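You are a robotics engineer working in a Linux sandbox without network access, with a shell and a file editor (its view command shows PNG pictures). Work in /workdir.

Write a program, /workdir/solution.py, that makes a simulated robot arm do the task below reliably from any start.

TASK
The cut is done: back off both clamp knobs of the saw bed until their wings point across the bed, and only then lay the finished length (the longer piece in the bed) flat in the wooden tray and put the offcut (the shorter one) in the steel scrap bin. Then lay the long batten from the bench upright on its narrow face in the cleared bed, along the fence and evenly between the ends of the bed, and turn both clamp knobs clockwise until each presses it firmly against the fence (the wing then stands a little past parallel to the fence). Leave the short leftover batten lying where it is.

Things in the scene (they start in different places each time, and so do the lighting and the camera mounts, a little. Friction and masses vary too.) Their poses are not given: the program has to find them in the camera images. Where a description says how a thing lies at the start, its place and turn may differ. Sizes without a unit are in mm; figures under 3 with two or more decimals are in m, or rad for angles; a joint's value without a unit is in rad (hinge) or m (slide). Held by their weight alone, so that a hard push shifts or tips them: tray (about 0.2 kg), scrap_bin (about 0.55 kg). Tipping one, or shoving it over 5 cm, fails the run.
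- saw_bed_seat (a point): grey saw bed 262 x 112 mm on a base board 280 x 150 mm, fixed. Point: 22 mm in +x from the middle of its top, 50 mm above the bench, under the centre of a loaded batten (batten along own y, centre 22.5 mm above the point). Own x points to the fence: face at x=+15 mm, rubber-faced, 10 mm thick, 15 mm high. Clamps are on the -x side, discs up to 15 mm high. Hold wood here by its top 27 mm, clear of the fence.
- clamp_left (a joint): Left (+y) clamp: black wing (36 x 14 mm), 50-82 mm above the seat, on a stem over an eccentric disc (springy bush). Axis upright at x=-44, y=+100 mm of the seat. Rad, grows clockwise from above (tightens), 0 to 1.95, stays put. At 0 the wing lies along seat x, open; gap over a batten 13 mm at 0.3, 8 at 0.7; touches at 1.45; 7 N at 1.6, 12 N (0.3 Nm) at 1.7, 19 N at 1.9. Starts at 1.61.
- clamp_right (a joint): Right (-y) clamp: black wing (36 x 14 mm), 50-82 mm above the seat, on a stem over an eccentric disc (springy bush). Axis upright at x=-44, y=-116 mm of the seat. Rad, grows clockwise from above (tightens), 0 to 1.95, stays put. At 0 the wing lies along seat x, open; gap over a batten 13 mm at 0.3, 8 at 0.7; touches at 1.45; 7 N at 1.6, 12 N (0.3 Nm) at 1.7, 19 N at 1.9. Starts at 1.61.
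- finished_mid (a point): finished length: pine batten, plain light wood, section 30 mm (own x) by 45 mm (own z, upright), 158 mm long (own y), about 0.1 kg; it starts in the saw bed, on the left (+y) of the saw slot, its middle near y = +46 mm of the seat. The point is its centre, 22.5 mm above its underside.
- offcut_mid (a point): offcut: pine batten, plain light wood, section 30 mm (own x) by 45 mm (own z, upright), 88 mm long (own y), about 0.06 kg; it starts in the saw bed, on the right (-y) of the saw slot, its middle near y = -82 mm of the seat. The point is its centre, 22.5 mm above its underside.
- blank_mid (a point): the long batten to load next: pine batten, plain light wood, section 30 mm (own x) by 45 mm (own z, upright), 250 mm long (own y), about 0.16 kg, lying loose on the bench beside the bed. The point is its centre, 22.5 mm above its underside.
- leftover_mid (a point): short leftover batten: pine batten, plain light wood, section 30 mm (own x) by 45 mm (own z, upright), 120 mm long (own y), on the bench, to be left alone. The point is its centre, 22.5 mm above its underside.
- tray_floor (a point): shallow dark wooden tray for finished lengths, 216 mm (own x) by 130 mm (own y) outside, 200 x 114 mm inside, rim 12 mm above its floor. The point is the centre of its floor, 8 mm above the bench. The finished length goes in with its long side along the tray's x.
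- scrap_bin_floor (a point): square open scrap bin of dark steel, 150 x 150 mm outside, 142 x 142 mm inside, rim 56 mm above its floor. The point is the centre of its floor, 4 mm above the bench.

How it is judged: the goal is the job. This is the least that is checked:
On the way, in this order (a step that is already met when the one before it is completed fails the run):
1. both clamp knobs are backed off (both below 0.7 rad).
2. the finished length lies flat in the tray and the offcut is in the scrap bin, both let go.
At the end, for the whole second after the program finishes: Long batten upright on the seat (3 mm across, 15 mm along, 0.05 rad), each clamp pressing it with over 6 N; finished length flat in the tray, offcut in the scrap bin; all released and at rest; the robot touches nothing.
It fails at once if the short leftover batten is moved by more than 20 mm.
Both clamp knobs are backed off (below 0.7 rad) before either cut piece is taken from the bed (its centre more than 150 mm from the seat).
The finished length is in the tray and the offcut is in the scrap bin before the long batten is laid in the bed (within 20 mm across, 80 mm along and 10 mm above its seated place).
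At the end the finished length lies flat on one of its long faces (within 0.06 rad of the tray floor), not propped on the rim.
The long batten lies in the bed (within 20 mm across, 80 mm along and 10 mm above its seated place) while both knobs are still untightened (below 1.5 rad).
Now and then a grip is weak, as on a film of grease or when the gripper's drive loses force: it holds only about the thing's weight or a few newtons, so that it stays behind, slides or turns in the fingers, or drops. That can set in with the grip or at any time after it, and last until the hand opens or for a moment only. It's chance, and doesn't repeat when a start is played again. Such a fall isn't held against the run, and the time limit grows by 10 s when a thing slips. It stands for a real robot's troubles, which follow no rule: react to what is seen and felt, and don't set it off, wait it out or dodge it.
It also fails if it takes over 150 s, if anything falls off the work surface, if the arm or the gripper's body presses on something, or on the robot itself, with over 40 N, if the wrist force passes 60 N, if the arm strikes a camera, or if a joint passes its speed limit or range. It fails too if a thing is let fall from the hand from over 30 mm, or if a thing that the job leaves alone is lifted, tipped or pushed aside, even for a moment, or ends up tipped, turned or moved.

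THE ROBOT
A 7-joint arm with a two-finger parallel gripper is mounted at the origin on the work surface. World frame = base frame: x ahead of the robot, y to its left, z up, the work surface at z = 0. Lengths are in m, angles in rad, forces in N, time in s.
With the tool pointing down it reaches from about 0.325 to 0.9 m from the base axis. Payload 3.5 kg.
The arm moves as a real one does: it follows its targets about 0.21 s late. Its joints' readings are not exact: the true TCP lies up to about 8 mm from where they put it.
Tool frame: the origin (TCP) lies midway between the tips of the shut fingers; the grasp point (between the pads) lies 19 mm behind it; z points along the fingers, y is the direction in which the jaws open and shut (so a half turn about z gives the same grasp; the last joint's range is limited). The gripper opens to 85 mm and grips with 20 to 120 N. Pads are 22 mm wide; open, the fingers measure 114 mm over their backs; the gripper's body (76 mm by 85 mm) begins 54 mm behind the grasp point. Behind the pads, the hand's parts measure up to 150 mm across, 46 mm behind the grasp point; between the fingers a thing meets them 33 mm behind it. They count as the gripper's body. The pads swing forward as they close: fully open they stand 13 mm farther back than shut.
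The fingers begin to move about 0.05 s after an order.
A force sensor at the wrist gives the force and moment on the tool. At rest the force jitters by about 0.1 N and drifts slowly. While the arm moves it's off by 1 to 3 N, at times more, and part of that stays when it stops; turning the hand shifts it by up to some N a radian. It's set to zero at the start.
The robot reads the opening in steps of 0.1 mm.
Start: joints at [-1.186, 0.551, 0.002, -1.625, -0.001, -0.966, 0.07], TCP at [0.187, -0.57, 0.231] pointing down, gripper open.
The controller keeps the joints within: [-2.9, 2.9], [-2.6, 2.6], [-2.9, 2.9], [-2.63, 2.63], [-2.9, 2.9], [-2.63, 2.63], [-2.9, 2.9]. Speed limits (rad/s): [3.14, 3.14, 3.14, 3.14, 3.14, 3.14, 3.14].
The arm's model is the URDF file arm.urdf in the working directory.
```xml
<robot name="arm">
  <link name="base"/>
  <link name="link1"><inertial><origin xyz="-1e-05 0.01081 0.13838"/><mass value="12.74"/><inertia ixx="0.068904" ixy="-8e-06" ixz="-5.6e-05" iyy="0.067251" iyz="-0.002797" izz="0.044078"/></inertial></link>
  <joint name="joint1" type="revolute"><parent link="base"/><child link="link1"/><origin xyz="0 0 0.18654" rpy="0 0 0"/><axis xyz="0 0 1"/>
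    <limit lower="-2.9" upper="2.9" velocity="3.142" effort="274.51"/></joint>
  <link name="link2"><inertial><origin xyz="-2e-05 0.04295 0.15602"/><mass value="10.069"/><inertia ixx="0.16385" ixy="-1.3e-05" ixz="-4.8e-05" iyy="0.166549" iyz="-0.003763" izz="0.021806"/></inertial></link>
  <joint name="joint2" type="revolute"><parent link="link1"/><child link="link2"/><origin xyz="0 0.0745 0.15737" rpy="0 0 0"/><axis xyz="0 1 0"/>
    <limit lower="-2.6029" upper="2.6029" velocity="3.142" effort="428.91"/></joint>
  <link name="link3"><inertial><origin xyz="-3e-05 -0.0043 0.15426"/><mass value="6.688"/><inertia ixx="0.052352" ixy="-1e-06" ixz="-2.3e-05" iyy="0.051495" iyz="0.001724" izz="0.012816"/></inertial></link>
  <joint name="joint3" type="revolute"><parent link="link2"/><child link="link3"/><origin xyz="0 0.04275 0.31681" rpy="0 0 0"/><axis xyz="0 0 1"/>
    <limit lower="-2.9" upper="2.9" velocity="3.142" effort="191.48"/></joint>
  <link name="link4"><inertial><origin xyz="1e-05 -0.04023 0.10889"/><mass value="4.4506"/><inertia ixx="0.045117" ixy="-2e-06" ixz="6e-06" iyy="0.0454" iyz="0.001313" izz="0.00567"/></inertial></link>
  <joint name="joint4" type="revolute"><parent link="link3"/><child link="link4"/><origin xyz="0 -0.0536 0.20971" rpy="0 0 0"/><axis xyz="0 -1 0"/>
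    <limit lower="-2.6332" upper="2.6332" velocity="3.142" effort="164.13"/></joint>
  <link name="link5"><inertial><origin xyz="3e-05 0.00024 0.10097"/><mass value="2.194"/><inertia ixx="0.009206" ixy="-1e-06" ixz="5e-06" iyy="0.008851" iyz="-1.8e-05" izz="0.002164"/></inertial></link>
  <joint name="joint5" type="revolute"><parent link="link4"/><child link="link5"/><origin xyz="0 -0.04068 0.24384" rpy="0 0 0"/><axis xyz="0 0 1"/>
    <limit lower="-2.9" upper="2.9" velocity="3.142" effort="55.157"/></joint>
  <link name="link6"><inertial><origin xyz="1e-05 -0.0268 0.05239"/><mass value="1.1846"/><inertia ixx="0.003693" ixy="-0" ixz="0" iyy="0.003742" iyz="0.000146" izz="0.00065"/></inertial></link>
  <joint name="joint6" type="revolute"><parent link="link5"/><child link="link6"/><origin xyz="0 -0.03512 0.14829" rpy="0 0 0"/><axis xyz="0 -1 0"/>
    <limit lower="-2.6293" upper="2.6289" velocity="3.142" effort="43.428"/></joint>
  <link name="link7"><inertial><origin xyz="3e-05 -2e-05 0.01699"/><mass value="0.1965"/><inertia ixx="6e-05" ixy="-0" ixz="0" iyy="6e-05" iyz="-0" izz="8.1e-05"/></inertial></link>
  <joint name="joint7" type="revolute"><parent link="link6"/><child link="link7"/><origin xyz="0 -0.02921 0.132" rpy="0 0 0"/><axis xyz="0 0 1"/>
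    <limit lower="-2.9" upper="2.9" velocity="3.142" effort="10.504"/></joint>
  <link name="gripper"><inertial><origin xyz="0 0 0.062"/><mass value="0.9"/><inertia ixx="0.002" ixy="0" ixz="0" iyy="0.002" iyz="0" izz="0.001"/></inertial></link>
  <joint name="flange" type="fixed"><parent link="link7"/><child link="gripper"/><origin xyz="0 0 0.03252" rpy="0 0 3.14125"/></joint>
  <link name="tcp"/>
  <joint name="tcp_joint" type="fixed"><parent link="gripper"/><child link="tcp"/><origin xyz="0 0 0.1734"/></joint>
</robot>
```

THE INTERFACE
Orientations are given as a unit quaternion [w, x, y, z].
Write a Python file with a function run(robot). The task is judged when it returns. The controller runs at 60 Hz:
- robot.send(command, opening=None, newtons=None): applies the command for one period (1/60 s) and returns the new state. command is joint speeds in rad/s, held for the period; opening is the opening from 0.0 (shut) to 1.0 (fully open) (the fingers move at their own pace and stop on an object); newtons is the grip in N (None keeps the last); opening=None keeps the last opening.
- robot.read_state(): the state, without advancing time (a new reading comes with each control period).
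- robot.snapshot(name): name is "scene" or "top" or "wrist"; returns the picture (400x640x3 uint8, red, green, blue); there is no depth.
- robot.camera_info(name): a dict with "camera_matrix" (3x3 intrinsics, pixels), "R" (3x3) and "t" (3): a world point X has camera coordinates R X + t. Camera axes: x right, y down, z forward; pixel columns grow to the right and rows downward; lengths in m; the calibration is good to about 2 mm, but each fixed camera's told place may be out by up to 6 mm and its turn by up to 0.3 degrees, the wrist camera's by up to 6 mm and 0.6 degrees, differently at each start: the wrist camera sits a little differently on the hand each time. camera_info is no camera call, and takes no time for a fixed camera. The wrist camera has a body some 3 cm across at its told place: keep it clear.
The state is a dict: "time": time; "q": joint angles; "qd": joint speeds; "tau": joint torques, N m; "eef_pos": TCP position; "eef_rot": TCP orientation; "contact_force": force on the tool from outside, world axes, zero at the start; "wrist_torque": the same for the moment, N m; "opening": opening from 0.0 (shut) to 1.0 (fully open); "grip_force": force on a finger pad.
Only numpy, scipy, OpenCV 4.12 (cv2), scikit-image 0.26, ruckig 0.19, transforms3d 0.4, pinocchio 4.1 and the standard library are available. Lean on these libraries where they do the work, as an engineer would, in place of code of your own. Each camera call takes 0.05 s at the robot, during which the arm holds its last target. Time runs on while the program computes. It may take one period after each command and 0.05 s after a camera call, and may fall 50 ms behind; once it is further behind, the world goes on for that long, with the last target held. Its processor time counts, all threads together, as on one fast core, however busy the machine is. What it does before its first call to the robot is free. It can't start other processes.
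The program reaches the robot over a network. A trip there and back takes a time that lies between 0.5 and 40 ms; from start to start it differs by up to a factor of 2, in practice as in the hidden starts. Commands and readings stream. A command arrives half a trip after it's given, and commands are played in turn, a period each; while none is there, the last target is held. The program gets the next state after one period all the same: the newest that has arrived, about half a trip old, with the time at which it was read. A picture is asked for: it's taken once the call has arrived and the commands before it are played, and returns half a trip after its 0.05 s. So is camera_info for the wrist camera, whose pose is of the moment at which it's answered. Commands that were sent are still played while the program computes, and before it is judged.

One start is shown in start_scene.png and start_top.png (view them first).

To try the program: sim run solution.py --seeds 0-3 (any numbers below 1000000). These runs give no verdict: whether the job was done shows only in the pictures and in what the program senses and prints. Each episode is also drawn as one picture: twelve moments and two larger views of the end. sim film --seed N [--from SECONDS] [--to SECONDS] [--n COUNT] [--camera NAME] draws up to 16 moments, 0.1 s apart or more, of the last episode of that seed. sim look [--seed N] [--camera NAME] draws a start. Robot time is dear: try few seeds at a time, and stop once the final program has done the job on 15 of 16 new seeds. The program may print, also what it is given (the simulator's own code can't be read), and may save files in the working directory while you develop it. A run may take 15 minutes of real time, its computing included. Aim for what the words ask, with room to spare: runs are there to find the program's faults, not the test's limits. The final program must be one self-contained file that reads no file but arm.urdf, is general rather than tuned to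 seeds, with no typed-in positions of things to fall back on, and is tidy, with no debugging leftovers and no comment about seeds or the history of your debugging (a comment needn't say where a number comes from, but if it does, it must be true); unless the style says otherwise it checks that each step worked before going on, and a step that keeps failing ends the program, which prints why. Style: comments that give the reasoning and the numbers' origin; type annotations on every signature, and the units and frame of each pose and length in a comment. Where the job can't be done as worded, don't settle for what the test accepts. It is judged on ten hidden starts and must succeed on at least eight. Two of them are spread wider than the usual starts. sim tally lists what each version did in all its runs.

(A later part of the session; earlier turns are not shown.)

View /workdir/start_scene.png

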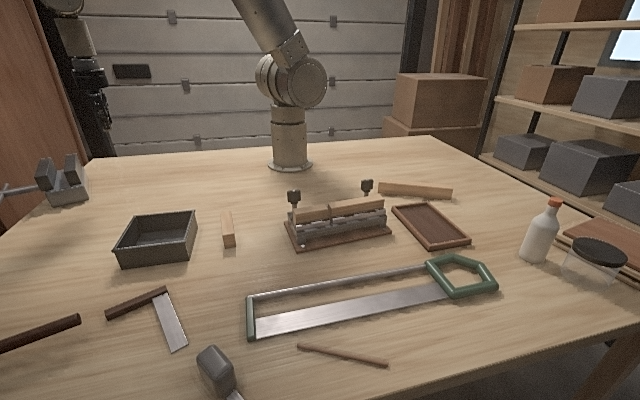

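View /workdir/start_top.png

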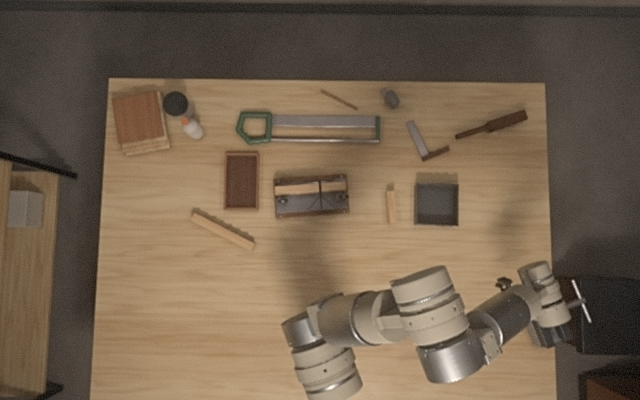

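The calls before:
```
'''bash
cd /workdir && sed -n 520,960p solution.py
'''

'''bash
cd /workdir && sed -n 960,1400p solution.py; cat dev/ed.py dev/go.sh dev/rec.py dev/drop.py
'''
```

```text
        if result == ruckig.Result.Finished:
            self.rest()
        return result == ruckig.Result.Finished

    def move(self, goal: Array, speed: float = 0.45, spin: float = 1.5,
             until: Callable[[], bool] | None = None) -> bool:
        """Move to a hand place; speed in m/s, spin in rad/s. Returns False, without braking,
        as soon as until() holds."""
        while not self.advance(goal, speed, spin):
            if until is not None and until():
                return False
        return True

    def wait(self, seconds: float) -> None:
        """Hold the commanded place."""
        for _ in range(round(seconds / PERIOD)):
            self.command(self.place)

    def settle(self) -> None:
        """Wait until the arm, which runs 0.21 s behind, has come to rest."""
        self.wait(0.25)
        for _ in range(20):
            before = np.array(self.state["q"])
            self.wait(0.05)
            if np.abs(self.state["q"] - before).max() < 4e-4:  # rad, about 0.2 mm at the hand
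                return

    def heading_for(self, point: Array, direction: float, sweep: float = 0.0) -> float:
        """The heading (rad) along a direction, either way round, that is nearest the present one
        and keeps the last joint in range at a point (world, m), also after turning by sweep."""
        bearing = np.arctan2(point[1], point[0])
        options = [bearing + wrap(direction - bearing, np.pi) + k * np.pi for k in (-1, 0, 1)]
        # Of the joint's 2.9 rad, leaning the hand can use up 0.6; a knob is turned upright.
        limit = 2.45 if abs(sweep) > 0.5 else 2.15
        return min(options, key=lambda h: abs(h - self.place[3]) + 100 * max(
            limit, abs(h - bearing), abs(h + sweep - bearing)))

    def aim(self, point: Array, distance: float, heading: float,
            lean: Sequence[float] = (0.0, 0.0)) -> Array:
        """The hand place that shows a point (world, m) from a distance (m), a little above the
        picture's middle, clear of the fingers."""
        camera = hand_pose(hand_at((0, 0, 0), heading, lean)) @ self.mount
        return hand_at(point - transform(camera, (0, -0.08 * distance, distance)), heading, lean)

    def look(self) -> tuple[View, Array]:
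        """A wrist picture taken at rest, and the joint readings (rad) that go with it."""
        self.settle()
        rgb = self.robot.snapshot("wrist")
        self.wait(PERIOD)
        # The fingers fill the picture's lower corners (pixels, read off sample pictures, with room
        # for the mount's error).
        usable = np.ones(rgb.shape[:2], np.float32)
        gap = max(0, round(120 * self.state["opening"] - 30))
        usable[250:, :333 - gap] = usable[250:, 333 + gap:] = usable[355:] = 0
        return View(rgb, self.intrinsics, self.tcp() @ self.mount, usable), np.array(self.state["q"])

    def gap(self) -> float:
        """The measured distance between the pads (m)."""
        return self.state["opening"] * STROKE

    def open_to(self, gap: float) -> None:
        """Order a distance between the pads (m); they go there during the next moves."""
        self.opening = min(1.0, gap / STROKE)

    def await_fingers(self) -> None:
        """Wait until the fingers have stopped, on a thing or where they were sent."""
        self.wait(0.15)
        for _ in range(15):
            before = self.gap()
            self.wait(0.1)
            if abs(self.gap() - before) < 0.0003:
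                return

    def force(self) -> Array:
        """Force on the tool (world axes, N). Its zero wanders, so only changes count."""
        return np.array(self.state["contact_force"])

    def halt(self) -> None:
        """Stop after a contact: the command runs ahead of the arm, so it is called back to where
        the hand is now."""
        here = hand_place(self.tcp(), self.place[3])
        for _ in range(6):
            self.command(here)
        self.rest()

    def brake(self) -> None:
        """Come to a smooth stop from a move in free space."""
        self.plan.control_interface = ruckig.ControlInterface.Velocity
        self.move(self.place)
        self.plan.control_interface = ruckig.ControlInterface.Position
        self.rest()

    def feel(self, goal: Array, speed: float, limit: float, zero: Array | None = None) -> bool:
        """Move to a hand place at speed (m/s) until the force against the motion is limit (N) over
        zero (world, N; the present force if not given), or the fingers close by 4 mm, having lost
        what they held. Returns whether it was stopped that way."""
        direction = goal[:3] - self.place[:3]
        direction /= np.linalg.norm(direction) + 1e-9
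        start, gap = self.force() if zero is None else zero, self.gap()

        def met() -> bool:
            """Whether there is a reason to stop."""
            return bool((start - self.force()) @ direction > limit
                        or (self.opening == 0 and self.gap() < gap - 0.004))

        self.move(goal, speed, until=met)
        for _ in range(24):  # the arm is still on its way when the command has arrived
            if met():
                self.halt()
                return True
            self.wait(PERIOD)
        return False


# ---------------------------------------------------------------------------------------------
# The knobs' screw heads: bright discs on black, on the knobs' axes, so they serve both to aim at
# the knobs and to calibrate the wrist camera.
# ---------------------------------------------------------------------------------------------
SCREW_RADIUS = 0.0045  # m, measured in wrist pictures
SCREW_Z = 0.0828  # m above the seat
SCREW_CELL = 0.0005  # m, grid on which the heads are sought


def screw_pose(seat: Array, knob: str) -> Array:
    """Pose (world, m) of a knob's screw head, with the seat's axes."""
    return seat @ pose_at(*KNOBS[knob], SCREW_Z)


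def screw_contrast(view: View, head: Array, reach: float) -> Array:
    """For each shift within reach (m) of a head's expected pose (world), how much brighter (log)
    a disc there is than the ring around it, taken on the ring's least favourable half."""
    n = round(0.007 / SCREW_CELL)
    side = 2 * (reach + n * SCREW_CELL)
    patch = view.rectify(np.ascontiguousarray(view.colour[..., 0]), head, (side, side), SCREW_CELL)
    y, x = np.mgrid[-n:n + 1, -n:n + 1] * SCREW_CELL
    radius = np.hypot(x, y)
    disc, ring = radius < SCREW_RADIUS - 0.0005, np.abs(radius - SCREW_RADIUS - 0.0013) < 0.0008
    means = [cv2.filter2D(patch, -1, np.float32(mask / mask.sum()))[n:-n, n:-n]
             for mask in (disc, ring & (x > 0), ring & (x < 0), ring & (y > 0), ring & (y < 0))]
    return means[0] - np.max(means[1:], axis=0)


def best_shift(contrast: Array) -> tuple[Array, float]:
    """The shift (a pose, m) at the peak of a contrast map, and the peak's height."""
    row, column = np.unravel_index(contrast.argmax(), contrast.shape)
    shift = (np.array([column, row]) - len(contrast) // 2) * SCREW_CELL
    return pose_at(*shift), float(contrast[row, column])


def find_screw(view: View, head: Array, reach: float) -> Array | None:
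    """The centre (world, m) of a screw head within reach (m) of its expected pose, if it shows."""
    column, row = np.round(view.project(head[:3, 3])).astype(int)
    if not (12 < row < 388 and 12 < column < 628 and view.usable[row, column]):
        return None
    shift, contrast = best_shift(screw_contrast(view, head, reach))
    if contrast < 0.2:
        return None
    # To a fraction of a pixel: a circle through the steepest darkening along 32 rays.
    head = head @ shift
    angles = np.arange(32) * np.pi / 16
    rays = np.c_[np.cos(angles), np.sin(angles), np.zeros(32)]
    radii = SCREW_RADIUS + np.linspace(-0.002, 0.002, 41)
    pixels = np.float32(view.project(transform(head, rays[:, None] * radii[:, None])))
    grey = np.float32(cv2.cvtColor(view.rgb, cv2.COLOR_RGB2GRAY))
    profiles = cv2.remap(grey, pixels, None, cv2.INTER_CUBIC)
    rim = radii[np.gradient(cv2.blur(profiles, (5, 1)), axis=1).argmin(axis=1)]
    circle = least_squares(lambda c: (rays[:, :2] @ c[:2] + c[2] - rim) / 0.0002,
                           [0, 0, SCREW_RADIUS], loss="cauchy", x_scale=0.001).x
    return transform(head, (*circle[:2], 0))


def calibrate(arm: Arm, shots: Sequence[tuple[View, Array]], seat: Array) -> Array:
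    """Adjust the camera's mount, the joints' errors and the seat's pose (world, m; returned) until
    the screw heads fall where the shots show them. The shots' camera poses are updated."""
    told_mount, rough_seat = arm.mount, seat
    # Expected spreads, about half of the description's limits: mount (m, rad), joints (rad; 3 mrad
    # each add up to some mm at the hand), seat as seen from the top camera (m, rad).
    spreads = np.r_[[0.0035] * 3, [0.006] * 3, [0.003] * 7, 0.02, 0.02, 0.05]

    def apply(unknowns: Array) -> Array:
        """Put a trial solution, in spreads, into the arm and the shots; returns its seat pose."""
        values = unknowns * spreads
        arm.mount, arm.joint_error = told_mount @ nudges(values[None, :6])[0], values[6:13]
        for view, joints in shots:
            view.pose = arm.kinematics(joints + arm.joint_error) @ arm.mount
        return rough_seat @ pose_at(*values[13:15], 0, values[15])

    def misfit(unknowns: Array) -> Array:
        """Pixel errors in units of 0.3 pixel, damped when large, then the unknowns themselves."""
        trial = apply(unknowns)
        errors = np.ravel([view.project(screw_pose(trial, knob)[:3, 3]) - pixel
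                           for view, knob, pixel in sightings]) / 0.3
        return np.r_[errors / (1 + (errors / 3) ** 2) ** 0.3, unknowns]

    solution = np.zeros(len(spreads))
    for reach in (0.030, 0.004):  # m: first all the told errors together, then what is left
        sightings = []
        for view, _ in shots:
            # Both heads are off by about the same shift, which tells them from the board's bolts.
            heads = {knob: screw_pose(seat, knob) for knob in KNOBS}
            both = sum(cv2.dilate(screw_contrast(view, head, reach), np.ones((13, 13)))
                       for head in heads.values())
            shift = best_shift(cv2.blur(both, (9, 9)))[0] if reach > 0.01 else np.eye(4)
            for knob, head in heads.items():
                centre = find_screw(view, head @ shift, min(reach, 0.007))
                if centre is not None:
                    sightings.append((view, knob, view.project(centre)))
        if len(sightings) < 6:
            raise Failure("the knobs' screw heads do not show well enough to calibrate on")
        solution = least_squares(misfit, solution).x
        seat = apply(solution)
    errors = [np.linalg.norm(view.project(screw_pose(seat, knob)[:3, 3]) - pixel)
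              for view, knob, pixel in sightings]
    if np.median(errors) > 1.5:
        raise Failure("the wrist pictures of the knobs do not agree with each other")
    return seat


# ---------------------------------------------------------------------------------------------
# Battens, and room for the hand around them.
# ---------------------------------------------------------------------------------------------
Box = tuple[Array, Sequence[float]]  # pose of the centre (world, m) and size (m)

GRIP_DEPTH = 0.024  # m of a batten between the pads: 3 mm short of what the fence allows
PLAY = 0.018  # m by which the fingers open beyond a batten; neighbours may be 2 cm away


@dataclass
class Batten:
    """A batten as it lies. Own y runs along it, own z leaves the face that is most nearly up."""

    name: str
    length: float  # m
    pose: Array  # of its centre; world, m
    width: float = WIDTH  # m along own x; swapped with the height when it lies on a wide face
    height: float = HEIGHT  # m along own z

    def edges(self) -> Array:
        """Its edges in its own frame (m)."""
        return box_edges((self.width, self.length), -self.height / 2, self.height / 2)

    def box(self) -> Box:
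        """The room it takes (world, m)."""
        return self.pose, (self.width, self.length, self.height)

    def ends(self) -> Array:
        """The centres of its two end faces (world, m)."""
        return transform(self.pose, [(0, -self.length / 2, 0), (0, self.length / 2, 0)])

    def lowest(self) -> Array:
        """Its lowest corner (world, m)."""
        points = transform(self.pose, self.edges()[:, 0])
        return points[points[:, 2].argmin()]

    def spine(self) -> Array:
        """Points along its centre line (world, m)."""
        return np.linspace(*self.ends(), 9)

    def pine(self, views: Sequence[View]) -> float:
        """The share of its top face that has the colour of pine in the views."""
        spots = transform(self.pose, [(x * self.width, y * self.length, self.height / 2)
                                      for x in (-0.3, 0, 0.3) for y in np.linspace(-0.45, 0.45, 12)])
        shares = []
        for view in views:
            column, row = np.round(view.project(spots[view.shows(spots)])).astype(int).T
            shares += list(pine_share(view.colour[row, column]))
        return float(np.mean(shares)) if shares else 0.0


def walls(pose: Array, outside: Sequence[float], inside: Sequence[float], rim: float) -> list[Box]:
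    """The four walls of a container at a pose (world, on the bench); sizes in m."""
    x, y = np.add(outside, inside) / 4
    thick = (outside[0] - inside[0]) / 2
    return [(pose @ pose_at(sign * x, 0, rim / 2), (thick, outside[1], rim)) for sign in (1, -1)] + [
        (pose @ pose_at(0, sign * y, rim / 2), (outside[0], thick, rim)) for sign in (1, -1)]


def hand_outline(gap: float) -> Array:
    """Points (tool frame, m) on the outside of the hand with its pads a gap (m) apart, from the
    description's sizes: pads, backs of the fingers, knuckles, body."""
    knuckle = 0.075 - 0.35 * (STROKE - gap)  # they fold in more slowly than the pads do
    profile = np.array([(0.011, gap / 2, 0), (0.011, gap / 2 + 0.010, 0),
                        (0.013, gap / 2 + 0.0145, -0.035), (0.019, knuckle, -0.065),
                        (0.019, knuckle, -0.073), (0.038, 0.043, -0.073), (0.038, 0, -0.073)])
    line = np.linspace(profile[:-1], profile[1:], 5).reshape(-1, 3)
    return np.concatenate([line * (x, y, 1) for x in (-1, 0, 1) for y in (-1, 1)])


def clearance(points: Array, boxes: Sequence[Box]) -> float:
    """The least distance (m) from world points (m) to the boxes; negative inside one."""
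    beyond = np.array([np.abs((points - pose[:3, 3]) @ pose[:3, :3]) - np.divide(size, 2)
                       for pose, size in boxes])
    return float((np.linalg.norm(beyond.clip(0), axis=2) + beyond.max(axis=2).clip(None, 0)).min())


def battens_on_bench(name: str, length: float, views: Sequence[View],
                     bench: BenchMap) -> list[tuple[float, Batten]]:
    """Places on the free bench where an upright batten of a length (m) may be, with their support."""
    def bare(pose: Array) -> bool:
        """Whether a batten at this pose (world, m) would lie clear of other things."""
        return bench.is_bare(pose, (WIDTH + 0.02, length))

    found = []
    for top in top_faces(views, pose_at(0.53, 0, HEIGHT), (0.6, 1.3), (WIDTH, length), 40, bare):
        batten = Batten(name, length, top @ pose_at(0, 0, -HEIGHT / 2))
        batten.pose, support = fit(batten.edges(), batten.pose, views, (0.008, 0.02, 0, 0, 0, 0.06), (1.5, 1.0, 1.0))
        if bare(batten.pose):
            found.append((support, batten))
    return found


def fallen_batten(batten: Batten, views: Sequence[View], middle: Array, side: float,
                  others: Sequence[Box], floor: Callable[[Array], float]) -> tuple[float, Batten]:
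    """The best supported way for a batten to lie in a square of a side (m) around a pose (world, on
    the bench) without being inside another thing, and that support. Floor gives the height (m) of
    the surface under a world point (m)."""
    def apart(trial: Batten) -> bool:
        """Whether nearly all of the centre line is in the open."""
        return np.sort([clearance(point[None], others) for point in trial.spine()])[2] > 0.004

    found = [(0.0, batten)]
    # Its underside is on the bench or in a container, or propped halfway, or as high as the bed.
    for (width, height), base in itertools.product(((WIDTH, HEIGHT), (HEIGHT, WIDTH)),
                                                   (0.003, 0.027, SEAT_Z)):
        def under(top: Array) -> Batten:
            """The batten whose top face has this pose (world, m)."""
            return replace(batten, pose=top @ pose_at(0, 0, -height / 2), width=width, height=height)

        tops = top_faces(views, middle @ pose_at(0, 0, base + height), (side, side),
                         (width, batten.length), 10, lambda pose: apart(under(pose)))
        for rank, trial in enumerate(map(under, tops)):
            if rank < 3:
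                pose, support = fit_freely(trial.edges(), trial.pose, views,
                                           (0.015, 0.03, 0.016, 0.45, 0.3, 0.15))
                # Six free degrees of freedom find more chance matches than three.
                found.append((0.85 * support, replace(trial, pose=pose)))
            level = floor(trial.pose[:3, 3])
            if abs(level - base) < 0.01:
                trial.pose[2, 3] = level + height / 2
                trial.pose, support = fit(trial.edges(), trial.pose, views,
                                          (0.009, 0.02, 0, 0, 0, 0.07), (2.0, 1.0, 1.0))
                found.append((support, trial))
    found = [(support * trial.pine(views), trial) for support, trial in found if apart(trial)]
    return max(found, key=itemgetter(0), default=(0.0, batten))


# ---------------------------------------------------------------------------------------------
# The job.
# ---------------------------------------------------------------------------------------------
TRIES = 5  # of any one step
CARRY_Z = SEAT_Z + WING_TOP + 0.018  # m, underside of a carried batten: over the knobs
TRAVEL_Z = CARRY_Z + HEIGHT - GRIP_DEPTH  # m, of the TCP between places
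FENCE_GAP = 0.005  # m, kept while a batten is lowered into the bed; 15 mm are free
KNOB_START = 1.61  # rad
KNOB_OPEN = 0.05  # rad: across the bed, just short of the end stop at 0
KNOB_TIGHT = 1.78  # rad: about 15 N, midway between 7 N at 1.6 and the end stop at 1.95


class Job:
    """What is known about the scene, and the steps of the job."""

    def __init__(self, robot: Any) -> None:
        self.arm = Arm(robot)
        self.wings = dict.fromkeys(KNOBS, KNOB_START)  # rad, as last seen or left
        self.torques = dict.fromkeys(KNOBS, 0.0)  # N m, most that ended a clockwise turn
        info = robot.camera_info("top")
        top = View(robot.snapshot("top"), np.array(info["camera_matrix"]), camera_pose(info))
        self.survey(top)

    def report(self, text: str) -> None:
        """Print a line of progress."""
        print(f"{self.arm.state['time']:5.1f} s  {text}")

    # --- Finding things ---

    def survey(self, top: View) -> None:
        """Find the fixtures roughly in the top view, calibrate the wrist camera on the knobs, and
        measure everything with it, so that all poses (world, m) share the arm's own errors."""
        arm = self.arm
        rough_seat = find_fixtures(BenchMap(top))[0]
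        # Four overlapping pictures from 0.56 m cover what the arm can reach in front of it.
        shots = []
        for y in (-0.42, -0.14, 0.14, 0.42):
            arm.move(arm.aim(np.array([0.53, y, 0]), 0.56, -np.pi / 2))
            shots.append(arm.look())
            if len(shots) == 1:
                arm.adopt_readings()  # before its first move the arm sags below its target
        # Turning the hand shows the camera's offset across the tool, leaning it the one along it.
        between_knobs = transform(rough_seat, (*np.mean(list(KNOBS.values()), axis=0), SCREW_Z))
        for heading, lean in ((-1.4, (0.35, 0)), (-0.3, (0, 0.15)), (0.3, (0, -0.15)), (1.4, (-0.35, 0))):
            arm.move(arm.aim(between_knobs, 0.31, yaw_of(rough_seat) + heading, lean))
            shots.append(arm.look())
        self.seat = calibrate(arm, shots, rough_seat)
        arm.adopt_readings()
        views = [view for view, _ in shots]

        top.pose[:3, 3] += (self.seat - rough_seat)[:3, 3]
        bench = BenchMap(top)
        _, tray, scrap_bin = find_fixtures(bench)
        self.tray, tray_support = fit(TRAY_EDGES, tray, views[:4], on_plane(0.02, 0.12))
        self.bin, bin_support = fit(BIN_EDGES, scrap_bin, views[:4], on_plane(0.02, 0.12))
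        if min(tray_support, bin_support) < 0.5:
            raise Failure("the wrist camera does not confirm the tray and the bin")
        self.finished = Batten("finished length", FINISHED_LENGTH,
                               self.seat @ pose_at(0, FINISHED_Y, HEIGHT / 2))
        self.offcut = Batten("offcut", OFFCUT_LENGTH, self.seat @ pose_at(0, OFFCUT_Y, HEIGHT / 2))
        wood = [wood_only(view) for view in views[:4]]
        # Either batten's model fits the other one in part, so the two are chosen together.
        pairs = [(long_support + short_support, long, short)
                 for (long_support, long), (short_support, short) in itertools.product(
                     battens_on_bench("long batten", BLANK_LENGTH, wood, bench),
                     battens_on_bench("leftover", LEFTOVER_LENGTH, wood, bench))
                 if clearance(short.spine(), [long.box()]) > 0.01]
        if not pairs:
            raise Failure("the two battens on the bench do not show")
        _, self.blank, self.leftover = max(pairs, key=lambda pair: pair[0])
        self.battens = [self.finished, self.offcut, self.blank, self.leftover]

    def locate(self, batten: Batten, after_mishap: bool = False) -> None:
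        """Measure a batten's pose afresh. One picture will do if it lies just as expected. But one
        picture can pass a wide face off as a top and a side, so any doubt leads to a search."""
        arm, centre = self.arm, batten.pose[:3, 3]
        arm.open_to(STROKE)
        # Leaning 0.2 rad about the batten shows a side face as well as the top. The hand keeps to
        # the robot's side, where no fence hides that face, unless it would be too near the base.
        along = pose_at(0, 0, 0, yaw_of(batten.pose))[:2, 1]
        inwards = -np.sign(centre[:2] @ (along[1], -along[0])) * np.sign(np.hypot(*centre[:2]) - 0.44)
        heading = arm.heading_for(centre, yaw_of(batten.pose) + np.pi / 2)
        self.travel(arm.aim(centre, 0.28 + 0.4 * batten.length, heading, 0.2 * inwards * along))
        views = [arm.look()[0]]
        pose, support = fit(batten.edges(), batten.pose, views, (0.012, 0.02, 0, 0, 0, 0.1))
        pine = replace(batten, pose=pose).pine(views)
        aside = abs(transform(np.linalg.inv(batten.pose), pose[:3, 3])[0])
        if support > 0.55 and pine > 0.8 and aside < 0.007 and not after_mishap:
            batten.pose = pose
        else:
            self.search(batten, views)

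    def search(self, batten: Batten, views: list[View]) -> None:
        """Find a batten that may have fallen, on whichever long face and on top of whatever, around
        its last known pose. The views already taken are added to."""
```

```text
        its last known pose. The views already taken are added to."""
        arm, last = self.arm, batten.pose[:3, 3].copy()
        bearing = np.arctan2(last[1], last[0])
        spot = pose_at(0, 0, 0, bearing) @ pose_at(np.clip(np.hypot(*last[:2]), 0.47, 0.63), 0)
        for aside in (0.08, -0.2):  # m; the second round looks farther afield
            for sign in (1, -1):
                point = transform(spot, (0.06 * sign, aside * sign, 0))
                self.travel(arm.aim(point, 0.5, arm.heading_for(point, bearing + np.pi / 2)))
                views.append(arm.look()[0])
            # What fell may have pushed the tray or the bin.
            tray, support = fit(TRAY_EDGES, self.tray, views, on_plane(0.02, 0.12))
            self.tray = tray if support > 0.7 else self.tray
            scrap_bin, support = fit(BIN_EDGES, self.bin, views, on_plane(0.02, 0.12))
            self.bin = scrap_bin if support > 0.7 else self.bin
            support, found = fallen_batten(batten, views, pose_at(*last[:2]), 0.4 + 1.5 * abs(aside),
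                                           self.obstacles(batten), self.floor)
            if support > 0.5:
                batten.pose, batten.width, batten.height = found.pose, found.width, found.height
                self.report(f"the {batten.name} is found {np.linalg.norm((found.pose[:3, 3] - last)[:2]):.3f} m"
                            " from where it was expected")
                return
        raise Failure(f"the {batten.name} cannot be found")

    def floor(self, point: Array) -> float:
        """The height (m) of the surface that a thing dropped at a world point (m) lands on."""
        for pose, size, level in ((self.seat @ pose_at(BED_MID_X, 0), BED_SIZE, SEAT_Z),
                                  (self.tray, TRAY_INSIDE, TRAY_FLOOR),
                                  (self.bin, BIN_INSIDE, BIN_FLOOR)):
            if np.all(np.abs(transform(np.linalg.inv(pose), point)[:2]) < np.divide(size, 2)):
                return level
        return 0.0

    def obstacles(self, besides: Batten) -> list[Box]:
        """Boxes (world, m) around what the hand must not touch while it handles one batten."""
        seat = self.seat
        boxes = [(pose_at(0.5, 0, -0.05), (2, 2, 0.1)),  # the bench
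                 (seat @ pose_at(BED_MID_X, 0, 0.008 - SEAT_Z), (*BOARD_SIZE, 0.016)),
                 (seat @ pose_at(BED_MID_X, 0, -SEAT_Z / 2), (*BED_SIZE, SEAT_Z)),
                 (seat @ pose_at(0.020, 0, 0), (0.010, BED_SIZE[1], 0.030))]  # the fence
        for knob, (x, y) in KNOBS.items():
            boxes += [(seat @ pose_at(x, y, WING_TOP - WING_SIZE[2] / 2, -self.wings[knob]), WING_SIZE),
                      (seat @ pose_at(x, y, 0.025), (0.022, 0.022, 0.05))]  # the stem
        return (boxes + walls(self.tray, TRAY_SIZE, TRAY_INSIDE, TRAY_RIM)
                + walls(self.bin, BIN_SIZE, BIN_INSIDE, BIN_RIM)
                + [other.box() for other in self.battens if other is not besides])

    # --- Moving about ---

    def rise(self) -> None:
        """Go straight up to the travelling height, if below it."""
        if self.arm.place[2] < TRAVEL_Z - 0.001:
            self.arm.move(np.r_[self.arm.place[:2], TRAVEL_Z, self.arm.place[3:]], 0.25)

    def travel(self, place: Array) -> None:
        """Take the empty hand to a hand place at or above the travelling height."""
        self.rise()
        self.arm.move(np.r_[place[:2], max(place[2], TRAVEL_Z), place[3:]])

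    # --- Knobs ---

    def set_knob(self, knob: str, target: float) -> None:
        """Turn a knob until it is seen to stand at the target angle (rad)."""
        axis = self.inspect_knob(knob, target)
        for _ in range(TRIES):
            turned = self.twist(knob, axis, target)
            axis = self.inspect_knob(knob, target)
            # A wing that stayed flat between the pads stands as the hand does, so the picture, which
            # glare can put 0.15 rad out, then only has to agree roughly.
            if abs(self.wings[knob] - target) < (0.2 if turned else 0.05):
                self.report(f"the {knob} knob is seen at {self.wings[knob]:.2f} rad")
                return
        raise Failure(f"the {knob} knob stays at {self.wings[knob]:.2f} rad, not {target}")

    def wing_heading(self, knob: str, target: float) -> float:
        """The heading (rad) along a knob's wing from which it can be turned to the target."""
        return self.arm.heading_for(screw_pose(self.seat, knob)[:3, 3],
                                    yaw_of(self.seat) - self.wings[knob], self.wings[knob] - target)

    def inspect_knob(self, knob: str, target: float) -> Array:
        """Look at a knob from above, note its angle, and return the top of its axis (world, m)."""
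        arm, head = self.arm, screw_pose(self.seat, knob)
        arm.open_to(0.05)
        # The wing's rounded long sides show 11.5 to 13 mm apart in the plane of the screw head.
        sides = np.concatenate([box_edges((0.031, width), 0, 0)[[1, 3]]
                                for width in (0.0115, 0.0122, 0.0129)])
        angles = np.arange(-0.2, 2.15, 0.01)
        for _ in range(3):
            self.travel(hand_at(head[:3, 3] + (0, 0, 0.04), self.wing_heading(knob, target)))
            view = arm.look()[0]
            axis = find_screw(view, head, 0.005)
            if axis is None:  # in bad light; the calibration alone was seen to be good to 1 mm
                axis = head[:3, 3]
            poses = np.array([pose_at(*axis, yaw_of(head) - angle) for angle in angles])
            expected = self.wings[knob]
            match = EdgeMatch(sides, pose_at(*axis, yaw_of(head) - expected), [view], 1.0)
            self.wings[knob] = float(angles[match.score(poses).argmax()])
            if abs(self.wings[knob] - expected) < 0.3:  # else look again, from along the wing
                return axis
        raise Failure(f"the {knob} knob cannot be made out")

    def twist(self, knob: str, axis: Array, target: float) -> bool:
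        """Grip a knob's wing under the top of its axis (world, m) and turn it towards the target
        (rad). Returns False if it gave up: the wing prised the fingers apart or the forces grew."""
        arm = self.arm
        heading = self.wing_heading(knob, target)
        # 20 mm of the wing between the pads leaves the tips 17 mm above a batten in the bed.
        grip = hand_at(axis - (0, 0, 0.021), heading)
        arm.open_to(0.036)
        arm.move(hand_at(axis + (0, 0, 0.005), heading), 0.2)
        if arm.feel(grip, FEEL_SPEED, 10.0):
            self.report(f"the fingers met something on the way to the {knob} knob")
            return False
        force, torque = arm.force(), arm.state["wrist_torque"][2]
        arm.open_to(0.0)
        arm.await_fingers()

        def in_trouble() -> bool:
            """Whether the pads are off the wing's faces, or the hand strains (m, N, N m). Pressed
            on a thing, the pads read 1.5 mm less than its size."""
            return bool(abs(arm.gap() + 0.0015 - WING_SIZE[1]) > 0.002
                        or np.linalg.norm(arm.force() - force) > 30
                        or abs(arm.state["wrist_torque"][2] - torque) > 1.2)

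        grip[3] += self.wings[knob] - target  # the angle grows clockwise, the heading against it
        turned = arm.move(grip, spin=1.2, until=in_trouble)
        last_torque = arm.state["wrist_torque"][2]  # the arm, running late, is still turning
        if turned:
            arm.settle()
            turned = not in_trouble()
        else:
            arm.halt()
        if not turned:
            self.report(f"the grip on the {knob} knob did not hold")
        self.wings[knob] -= arm.place[3] - heading
        arm.open_to(0.036)
        arm.await_fingers()
        # The sensor's zero depends on the heading, so it is taken now, with the fingers open.
        self.torques[knob] = max(self.torques[knob], last_torque - arm.state["wrist_torque"][2])
        return turned

    # --- Battens ---

    def deliver(self, batten: Batten, goal: Array, arrived: Callable[[Batten], bool]) -> None:
        """Move a batten until it is seen to have arrived. Goal: the pose (world, m) on the surface
        under its centre, with y along it. However a try ends, the hand is empty and the batten's
        pose is the best guess of where it lies."""
        self.locate(batten)
        for _ in range(TRIES):
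            if arrived(batten):
                break
            if batten is self.blank and batten.width != WIDTH:
                went_well = self.stand_up(batten)
            else:
                went_well = self.transfer(batten, goal)
            self.locate(batten, after_mishap=not went_well)
        if not arrived(batten):
            raise Failure(f"the {batten.name} is not in place after {TRIES} tries")
        self.report(f"the {batten.name} is seen in place")

    def choose_grip(self, batten: Batten, depth: float) -> Array:
        """The upright hand place for a grip across a batten, as near its middle and as near a depth
        (m) below its top as the things around it allow. The batten's frame is turned to match."""
        heading = self.arm.heading_for(batten.pose[:3, 3], yaw_of(batten.pose) + np.pi / 2)
        if np.cos(heading - yaw_of(batten.pose) - np.pi / 2) < 0:
            batten.pose = batten.pose @ pose_at(0, 0, 0, np.pi)
        boxes, outline = self.obstacles(batten), hand_outline(batten.width + PLAY)
        depth, most = min(depth, batten.height - 0.008), min(0.05, batten.length / 2 - 0.015)
        options = []
        for shift, lack in itertools.product(np.linspace(-most, most, 21), (0.0, 0.2, 0.4)):
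            spot = transform(batten.pose, (0, shift, batten.height / 2 - depth * (1 - lack)))
            # Room beyond 10 mm is worth nothing, and the tips need 4 mm less under them. A millimetre
            # of room outweighs 17 mm off centre.
            hand = transform(hand_pose(hand_at(spot + (0, 0, 0.004), heading)), outline)
            worth = min(0.010, clearance(hand, boxes)) - 0.06 * abs(shift) - 0.6 * depth * lack
            options.append((worth, hand_at(spot, heading), shift, lack))
        return max(options, key=itemgetter(0))[1]

    def holds(self, batten: Batten) -> bool:
        """Whether the fingers stand as far apart as the batten is wide."""
        return abs(self.arm.gap() - batten.width) < 0.005

    def sits_right(self, batten: Batten, held: Array) -> bool:
        """Whether a batten still has its pose in the tool frame (m). It can sink or pitch between
        the pads, which the width and taper of its top face show."""
        view, pose = self.arm.look()[0], self.arm.tcp() @ held
        view.usable[:355] = 1  # the top face lies in front of the fingers
        # The camera sees from 15 mm behind the grip to 75 mm ahead of it. Rounded edges make the
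        # face look 0.7 mm narrower than it is.
        gripped = np.linalg.inv(held)[1, 3]
        cuts = np.linspace(gripped - 0.015, min(gripped + 0.075, batten.length / 2 - 0.003), 5)
        sides = np.concatenate([box_edges((batten.width - 0.0007, end - start), 0, batten.height / 2,
                                          (0, (start + end) / 2))[[0, 2]]
                                for start, end in itertools.pairwise(cuts)])
        seen, _ = fit_freely(sides, pose, [view], (0.0015, 0, 0.015, 0.35, 0, 0.01))
        unmoved, _ = fit_freely(sides, pose, [view], (0.0015, 0, 0.002, 0.02, 0, 0.01))
        slip = np.linalg.inv(pose) @ seen
        gain = np.diff(EdgeMatch(sides, pose, [view], 1.0).score(np.array([unmoved, seen])))[0]
        # Grain and shadows can suggest a slip, but then it hardly fits better than none.
        large = slip[2, 3] < -0.008 or abs(slip[2, 1]) * batten.length / 2 > 0.013
        return self.holds(batten) and not (large and gain > 0.05)

    def pick(self, batten: Batten, depth: float) -> Array | None:
        """Grip a batten a depth (m) below its top and lift it over everything. Returns its pose in
        the tool frame (m), or None if it is not in the hand."""
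        arm, grip = self.arm, self.choose_grip(batten, depth)
        arm.open_to(batten.width + PLAY)
        self.travel(grip)
        arm.move(grip + (depth + 0.012) * UP, 0.25)
        arm.settle()
        if arm.feel(grip, FEEL_SPEED, 8.0):
            self.report(f"the fingers met something on the way to the {batten.name}")
            return None
        held = np.linalg.inv(hand_pose(grip)) @ batten.pose
        # A propped batten shifts as the pads close on it, so its picture would say nothing.
        propped = batten.pose[2, 2] < np.cos(0.1)
        for _ in range(3):
            arm.open_to(0.0)
            arm.await_fingers()
            if not self.holds(batten):
                break
            # A first check from 2 cm up, where a fall is harmless.
            arm.move(grip + 0.02 * UP, 0.1)
            square = propped or self.sits_right(batten, held)
            if square and arm.state["grip_force"] > GRIP_FORCE / 2:
                lifted = grip + max(0.05, CARRY_Z - batten.lowest()[2]) * UP
                return held if self.carry(batten, held, lifted, 0.25) else None
            if self.holds(batten):
                arm.feel(grip, 0.02, 6.0)
            if not square:
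                break
            self.report(f"the grip on the {batten.name} is weak: gripping again")
            arm.open_to(batten.width + PLAY)
            arm.await_fingers()
        self.report(f"the grip on the {batten.name} did not hold")
        self.let_go(batten.width + PLAY)
        return None

    def carry(self, batten: Batten, held: Array, place: Array, speed: float) -> bool:
        """Take a batten, held at a pose in the tool frame (m), to a hand place at speed (m/s).
        Returns False if it fell on the way."""
        if self.arm.move(place, speed, 1.2, until=lambda: not self.holds(batten)):
            return True
        self.report(f"the {batten.name} fell out of the hand")
        fell_from = self.arm.tcp() @ held
        batten.pose = pose_at(*fell_from[:2, 3], self.floor(fell_from[:3, 3]) + batten.height / 2,
                              yaw_of(fell_from))
        self.arm.brake()
        return False

    def transfer(self, batten: Batten, goal: Array) -> bool:
        """One try at picking a batten up and laying it on a goal pose (world, m). Returns whether
        it stayed in the hand until it was let go."""
        arm, held = self.arm, self.pick(batten, GRIP_DEPTH)
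        if held is None:
            return False
        heading = arm.heading_for(goal[:3, 3], yaw_of(goal) + np.pi / 2)
        laid = pose_at(*goal[:3, 3], heading - np.pi / 2) @ pose_at(0, 0, batten.height / 2)
        rest = hand_at((laid @ np.linalg.inv(held))[:3, 3], heading)
        above = np.r_[rest[:2], arm.place[2], rest[3:]]
        if not self.carry(batten, held, above, 0.3):
            return False
        # A batten that hangs askew could touch down anywhere, so it goes all the way by feel.
        if self.sits_right(batten, held) and -held[2, 2] > np.cos(0.1):
            if not self.carry(batten, held, rest + 0.035 * UP, 0.2):
                return False
            arm.settle()
        else:
            self.report(f"the {batten.name} is not square in the fingers")
        self.lay_down(batten, rest)
        laid[:2, 3] = (arm.tcp() @ held)[:2, 3]
        batten.pose = laid
        kept = self.holds(batten)
        self.let_go(batten.width + PLAY)
        return kept

    def lay_down(self, batten: Batten, rest: Array) -> None:
        """Lower a held batten by feel to the hand place at which it should just rest."""
        arm, free = self.arm, self.arm.force()
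        if self.holds(batten) and not arm.feel(rest + 0.007 * UP, FEEL_SPEED, 8.0) and self.holds(batten):
            arm.feel(rest - 0.006 * UP, 0.012, 4.0)
        if self.holds(batten) and arm.place[2] > rest[2] + 0.004:
            # It met the surface early. If that was with one end, the lightest grip lets it swivel
            # flat as the hand goes on, so that it does not fall when let go.
            arm.newtons = 20.0
            arm.wait(0.3)
            arm.feel(rest - 0.004 * UP, 0.02, 10.0, free)
        if self.holds(batten) and batten is self.blank:
            # Slide it up to the fence, so that the clamps need not drag it there.
            arm.move(arm.place + 0.0005 * UP, 0.05)
            arm.feel(arm.place + np.r_[self.seat[:3, 0], 0, 0, 0] * (FENCE_GAP + 0.0015), 0.01, 5.0)

    def stand_up(self, batten: Batten) -> bool:
        """One try at turning a batten that fell on a wide face back onto a narrow one: tilt it past
        its balance, stand it on its edge on a bare part of the bench, and let it settle.
        Returns whether it got that far."""
        self.report(f"the {batten.name} lies on a wide face and must be stood up")
        # It balances at atan(45 / 30) = 0.98 rad. Much past that the hand would reach the bench, and
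        # it is held by only 9 mm to keep the lower finger off it too.
        arm, tilt, held = self.arm, 1.12, self.pick(batten, 0.009)
        if held is None:
            return False
        # It is laid pointing at the base, off to the side, with the hand leaning away from the work:
        # sideways leans keep the wrist far from its singularity.
        side = np.copysign(1, arm.place[1])
        spots = [pose_at(0, 0, 0, side * bearing) @ pose_at(0.5, 0) for bearing in (0.9, 1.1, 1.3)]
        things = self.obstacles(batten)[1:]
        spot = max(spots, key=lambda pose: min(0.1, clearance(
            transform(pose, corners((batten.length, 0.3), 0.03, (0, 0.1 * side))), things)))
        upright = hand_at((*spot[:2, 3], arm.place[2]), yaw_of(spot))
        tilted = hand_at((*spot[:2, 3], 0.07), yaw_of(spot), -side * tilt * spot[:2, 0])
        if not (self.carry(batten, held, upright, 0.3) and self.carry(batten, held, tilted, 0.2)):
            return False
        arm.settle()
        edge = replace(batten, pose=hand_pose(tilted) @ held).lowest()
        rest = tilted - edge[2] * UP
        if not arm.feel(rest + 0.007 * UP, FEEL_SPEED, 8.0):
            arm.feel(rest - 0.006 * UP, 0.012, 3.0)
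        self.let_go(batten.width + 0.004)
        centre = transform(np.linalg.inv(spot), [(hand_pose(tilted) @ held)[:3, 3], edge])
        batten.pose = spot @ pose_at(centre[0, 0], centre[1, 1] + side * WIDTH / 2, HEIGHT / 2, np.pi / 2)
        batten.width, batten.height = WIDTH, HEIGHT
        return True

    def let_go(self, gap: float) -> None:
        """Open the fingers to a gap (m) and withdraw, along them first if the hand leans."""
        arm = self.arm
        arm.open_to(gap)
        arm.await_fingers()
        arm.newtons = GRIP_FORCE
        if np.hypot(*arm.place[4:]) > 0.1:
            arm.move(np.r_[transform(hand_pose(arm.place), (0, 0, -0.04)), arm.place[3:]], 0.05)
        self.rise()

    def in_tray(self, batten: Batten) -> bool:
        """Whether a batten lies flat on the tray's floor, along the tray and off its rim."""
        ends = transform(np.linalg.inv(self.tray), batten.ends())
        return bool(np.all(np.abs(ends[:, :2]) + (0.002, batten.width / 2) < np.divide(TRAY_INSIDE, 2))
                    and np.all(np.abs(ends[:, 2] - TRAY_FLOOR - batten.height / 2) < 0.007)
                    and abs(ends[0, 1] - ends[1, 1]) < 0.04)

    def in_bin(self, batten: Batten) -> bool:
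        """Whether a batten lies inside the bin, below its rim."""
        ends = transform(np.linalg.inv(self.bin), batten.ends())
        return bool(np.all(np.abs(ends[:, :2]) < np.divide(BIN_INSIDE, 2))
                    and np.all(ends[:, 2] < BIN_RIM - 0.015))

    def in_bed(self, batten: Batten) -> bool:
        """Whether a batten stands on the seat, centred to half of the 15 mm allowed, and within
        4 mm of the fence, which the clamps close."""
        ends = transform(np.linalg.inv(self.seat), batten.ends()) - (0, 0, HEIGHT / 2)
        return bool(batten.width == WIDTH and np.all(np.abs(ends[:, ::2]) < (0.004, 0.006))
                    and abs(ends[:, 1].mean()) < 0.0075)

    def work(self) -> None:
        """The steps of the job, in their order."""
        for knob in KNOBS:
            self.set_knob(knob, KNOB_OPEN)
        self.deliver(self.finished, self.tray @ pose_at(0, 0, TRAY_FLOOR, np.pi / 2), self.in_tray)
        # Of the bin's two axes, the one nearer the bed's spares the hand a turn.
        along_bed = yaw_of(self.seat) + wrap(yaw_of(self.bin) - yaw_of(self.seat), np.pi / 2)
        self.deliver(self.offcut, pose_at(*self.bin[:2, 3], BIN_FLOOR, along_bed), self.in_bin)
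        self.deliver(self.blank, self.seat @ pose_at(-FENCE_GAP, 0), self.in_bed)
        for knob in KNOBS:
            self.set_knob(knob, KNOB_TIGHT)
        self.locate(self.blank)
        if not self.in_bed(self.blank):
            raise Failure("the long batten shifted as it was clamped")
        # A knob was measured to take about 0.1 N m when free and 0.25 N m on the batten.
        torques = ", ".join(f"{knob} {torque:.2f} N m" for knob, torque in self.torques.items())
        if min(self.torques.values()) < 0.16:
            raise Failure(f"a clamp does not seem to press the batten ({torques})")
        self.report(f"done; the knobs were tightened with {torques}")


def run(robot: Any) -> None:
    """Do the job, or stop and print why not."""
    try:
        Job(robot).work()
    except Failure as failure:
        print(f"Stopped: {failure}.")
s=open('solution.py').read()
def rep(a,b,new):
    global s
    i=s.index(a); j=s.index(b,i); s=s[:i]+new+s[j:]
def sub(a,b):
    global s
    assert a in s,a; s=s.replace(a,b)
def save(): open('solution.py','w').write(s)
sim run ${2:-dev/rec.py} --seeds $1 > r.log; cat r.log; python3 dev/ren.py r.log run
import pickle,time,traceback,numpy as np
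exec(compile(open('solution.py').read(),'solution.py','exec'))
exec(open('dev/hook.py').read())
_run=run
class Rec:
    def __init__(s,r): s.r=r; s.log=[]; s.pics=[]; s.st=None
    def send(s,c,o=None,n=None):
        s.st=s.r.send(c,o,n); s.log.append((s.st,o,n)); return s.st
    def read_state(s): s.st=s.r.read_state(); return s.st
    def snapshot(s,n):
        im=s.r.snapshot(n); s.pics.append((n,s.st,im)); return im
    def camera_info(s,n):
        ci=s.r.camera_info(n); s.pics.append(('info_'+n,s.st,ci)); return ci
def run(robot):
    r=Rec(robot)
    try: _run(r)
    except Exception: traceback.print_exc(); print(traceback.format_exc())
    finally:
        f='data/run_%d.pkl'%time.time_ns(); pickle.dump((r.log,r.pics,EV),open(f,'wb')); print(f)
exec(open('dev/rec.py').read())
_rng=np.random.default_rng(); _carry=Job.carry; _done=set(); _n={}
WHO=open('dev/who.txt').read().split()
def carry(s,b,held,place,speed):
    _n[b.name]=_n.get(b.name,0)+1
    if b.name[0] in WHO and b.name not in _done and _n[b.name]==2:
        _done.add(b.name); start=s.arm.place.copy(); share=_rng.uniform(.1,.95); send=s.arm.robot.send; st={'n':0}
        def snd(c,o=None,n=None):
            if np.linalg.norm((s.arm.place-start)[:2])>share*np.linalg.norm((place-start)[:2]) or st['n']: st['n']+=1
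            return send(c,.42 if 0<st['n']<14 else o,n)
        s.arm.robot.send=snd; print('INJECT',b.name,round(share,2))
        hold=s.holds; s.holds=lambda x: True if st['n']<18 else hold(x)
    return _carry(s,b,held,place,speed)
Job.carry=carry
```

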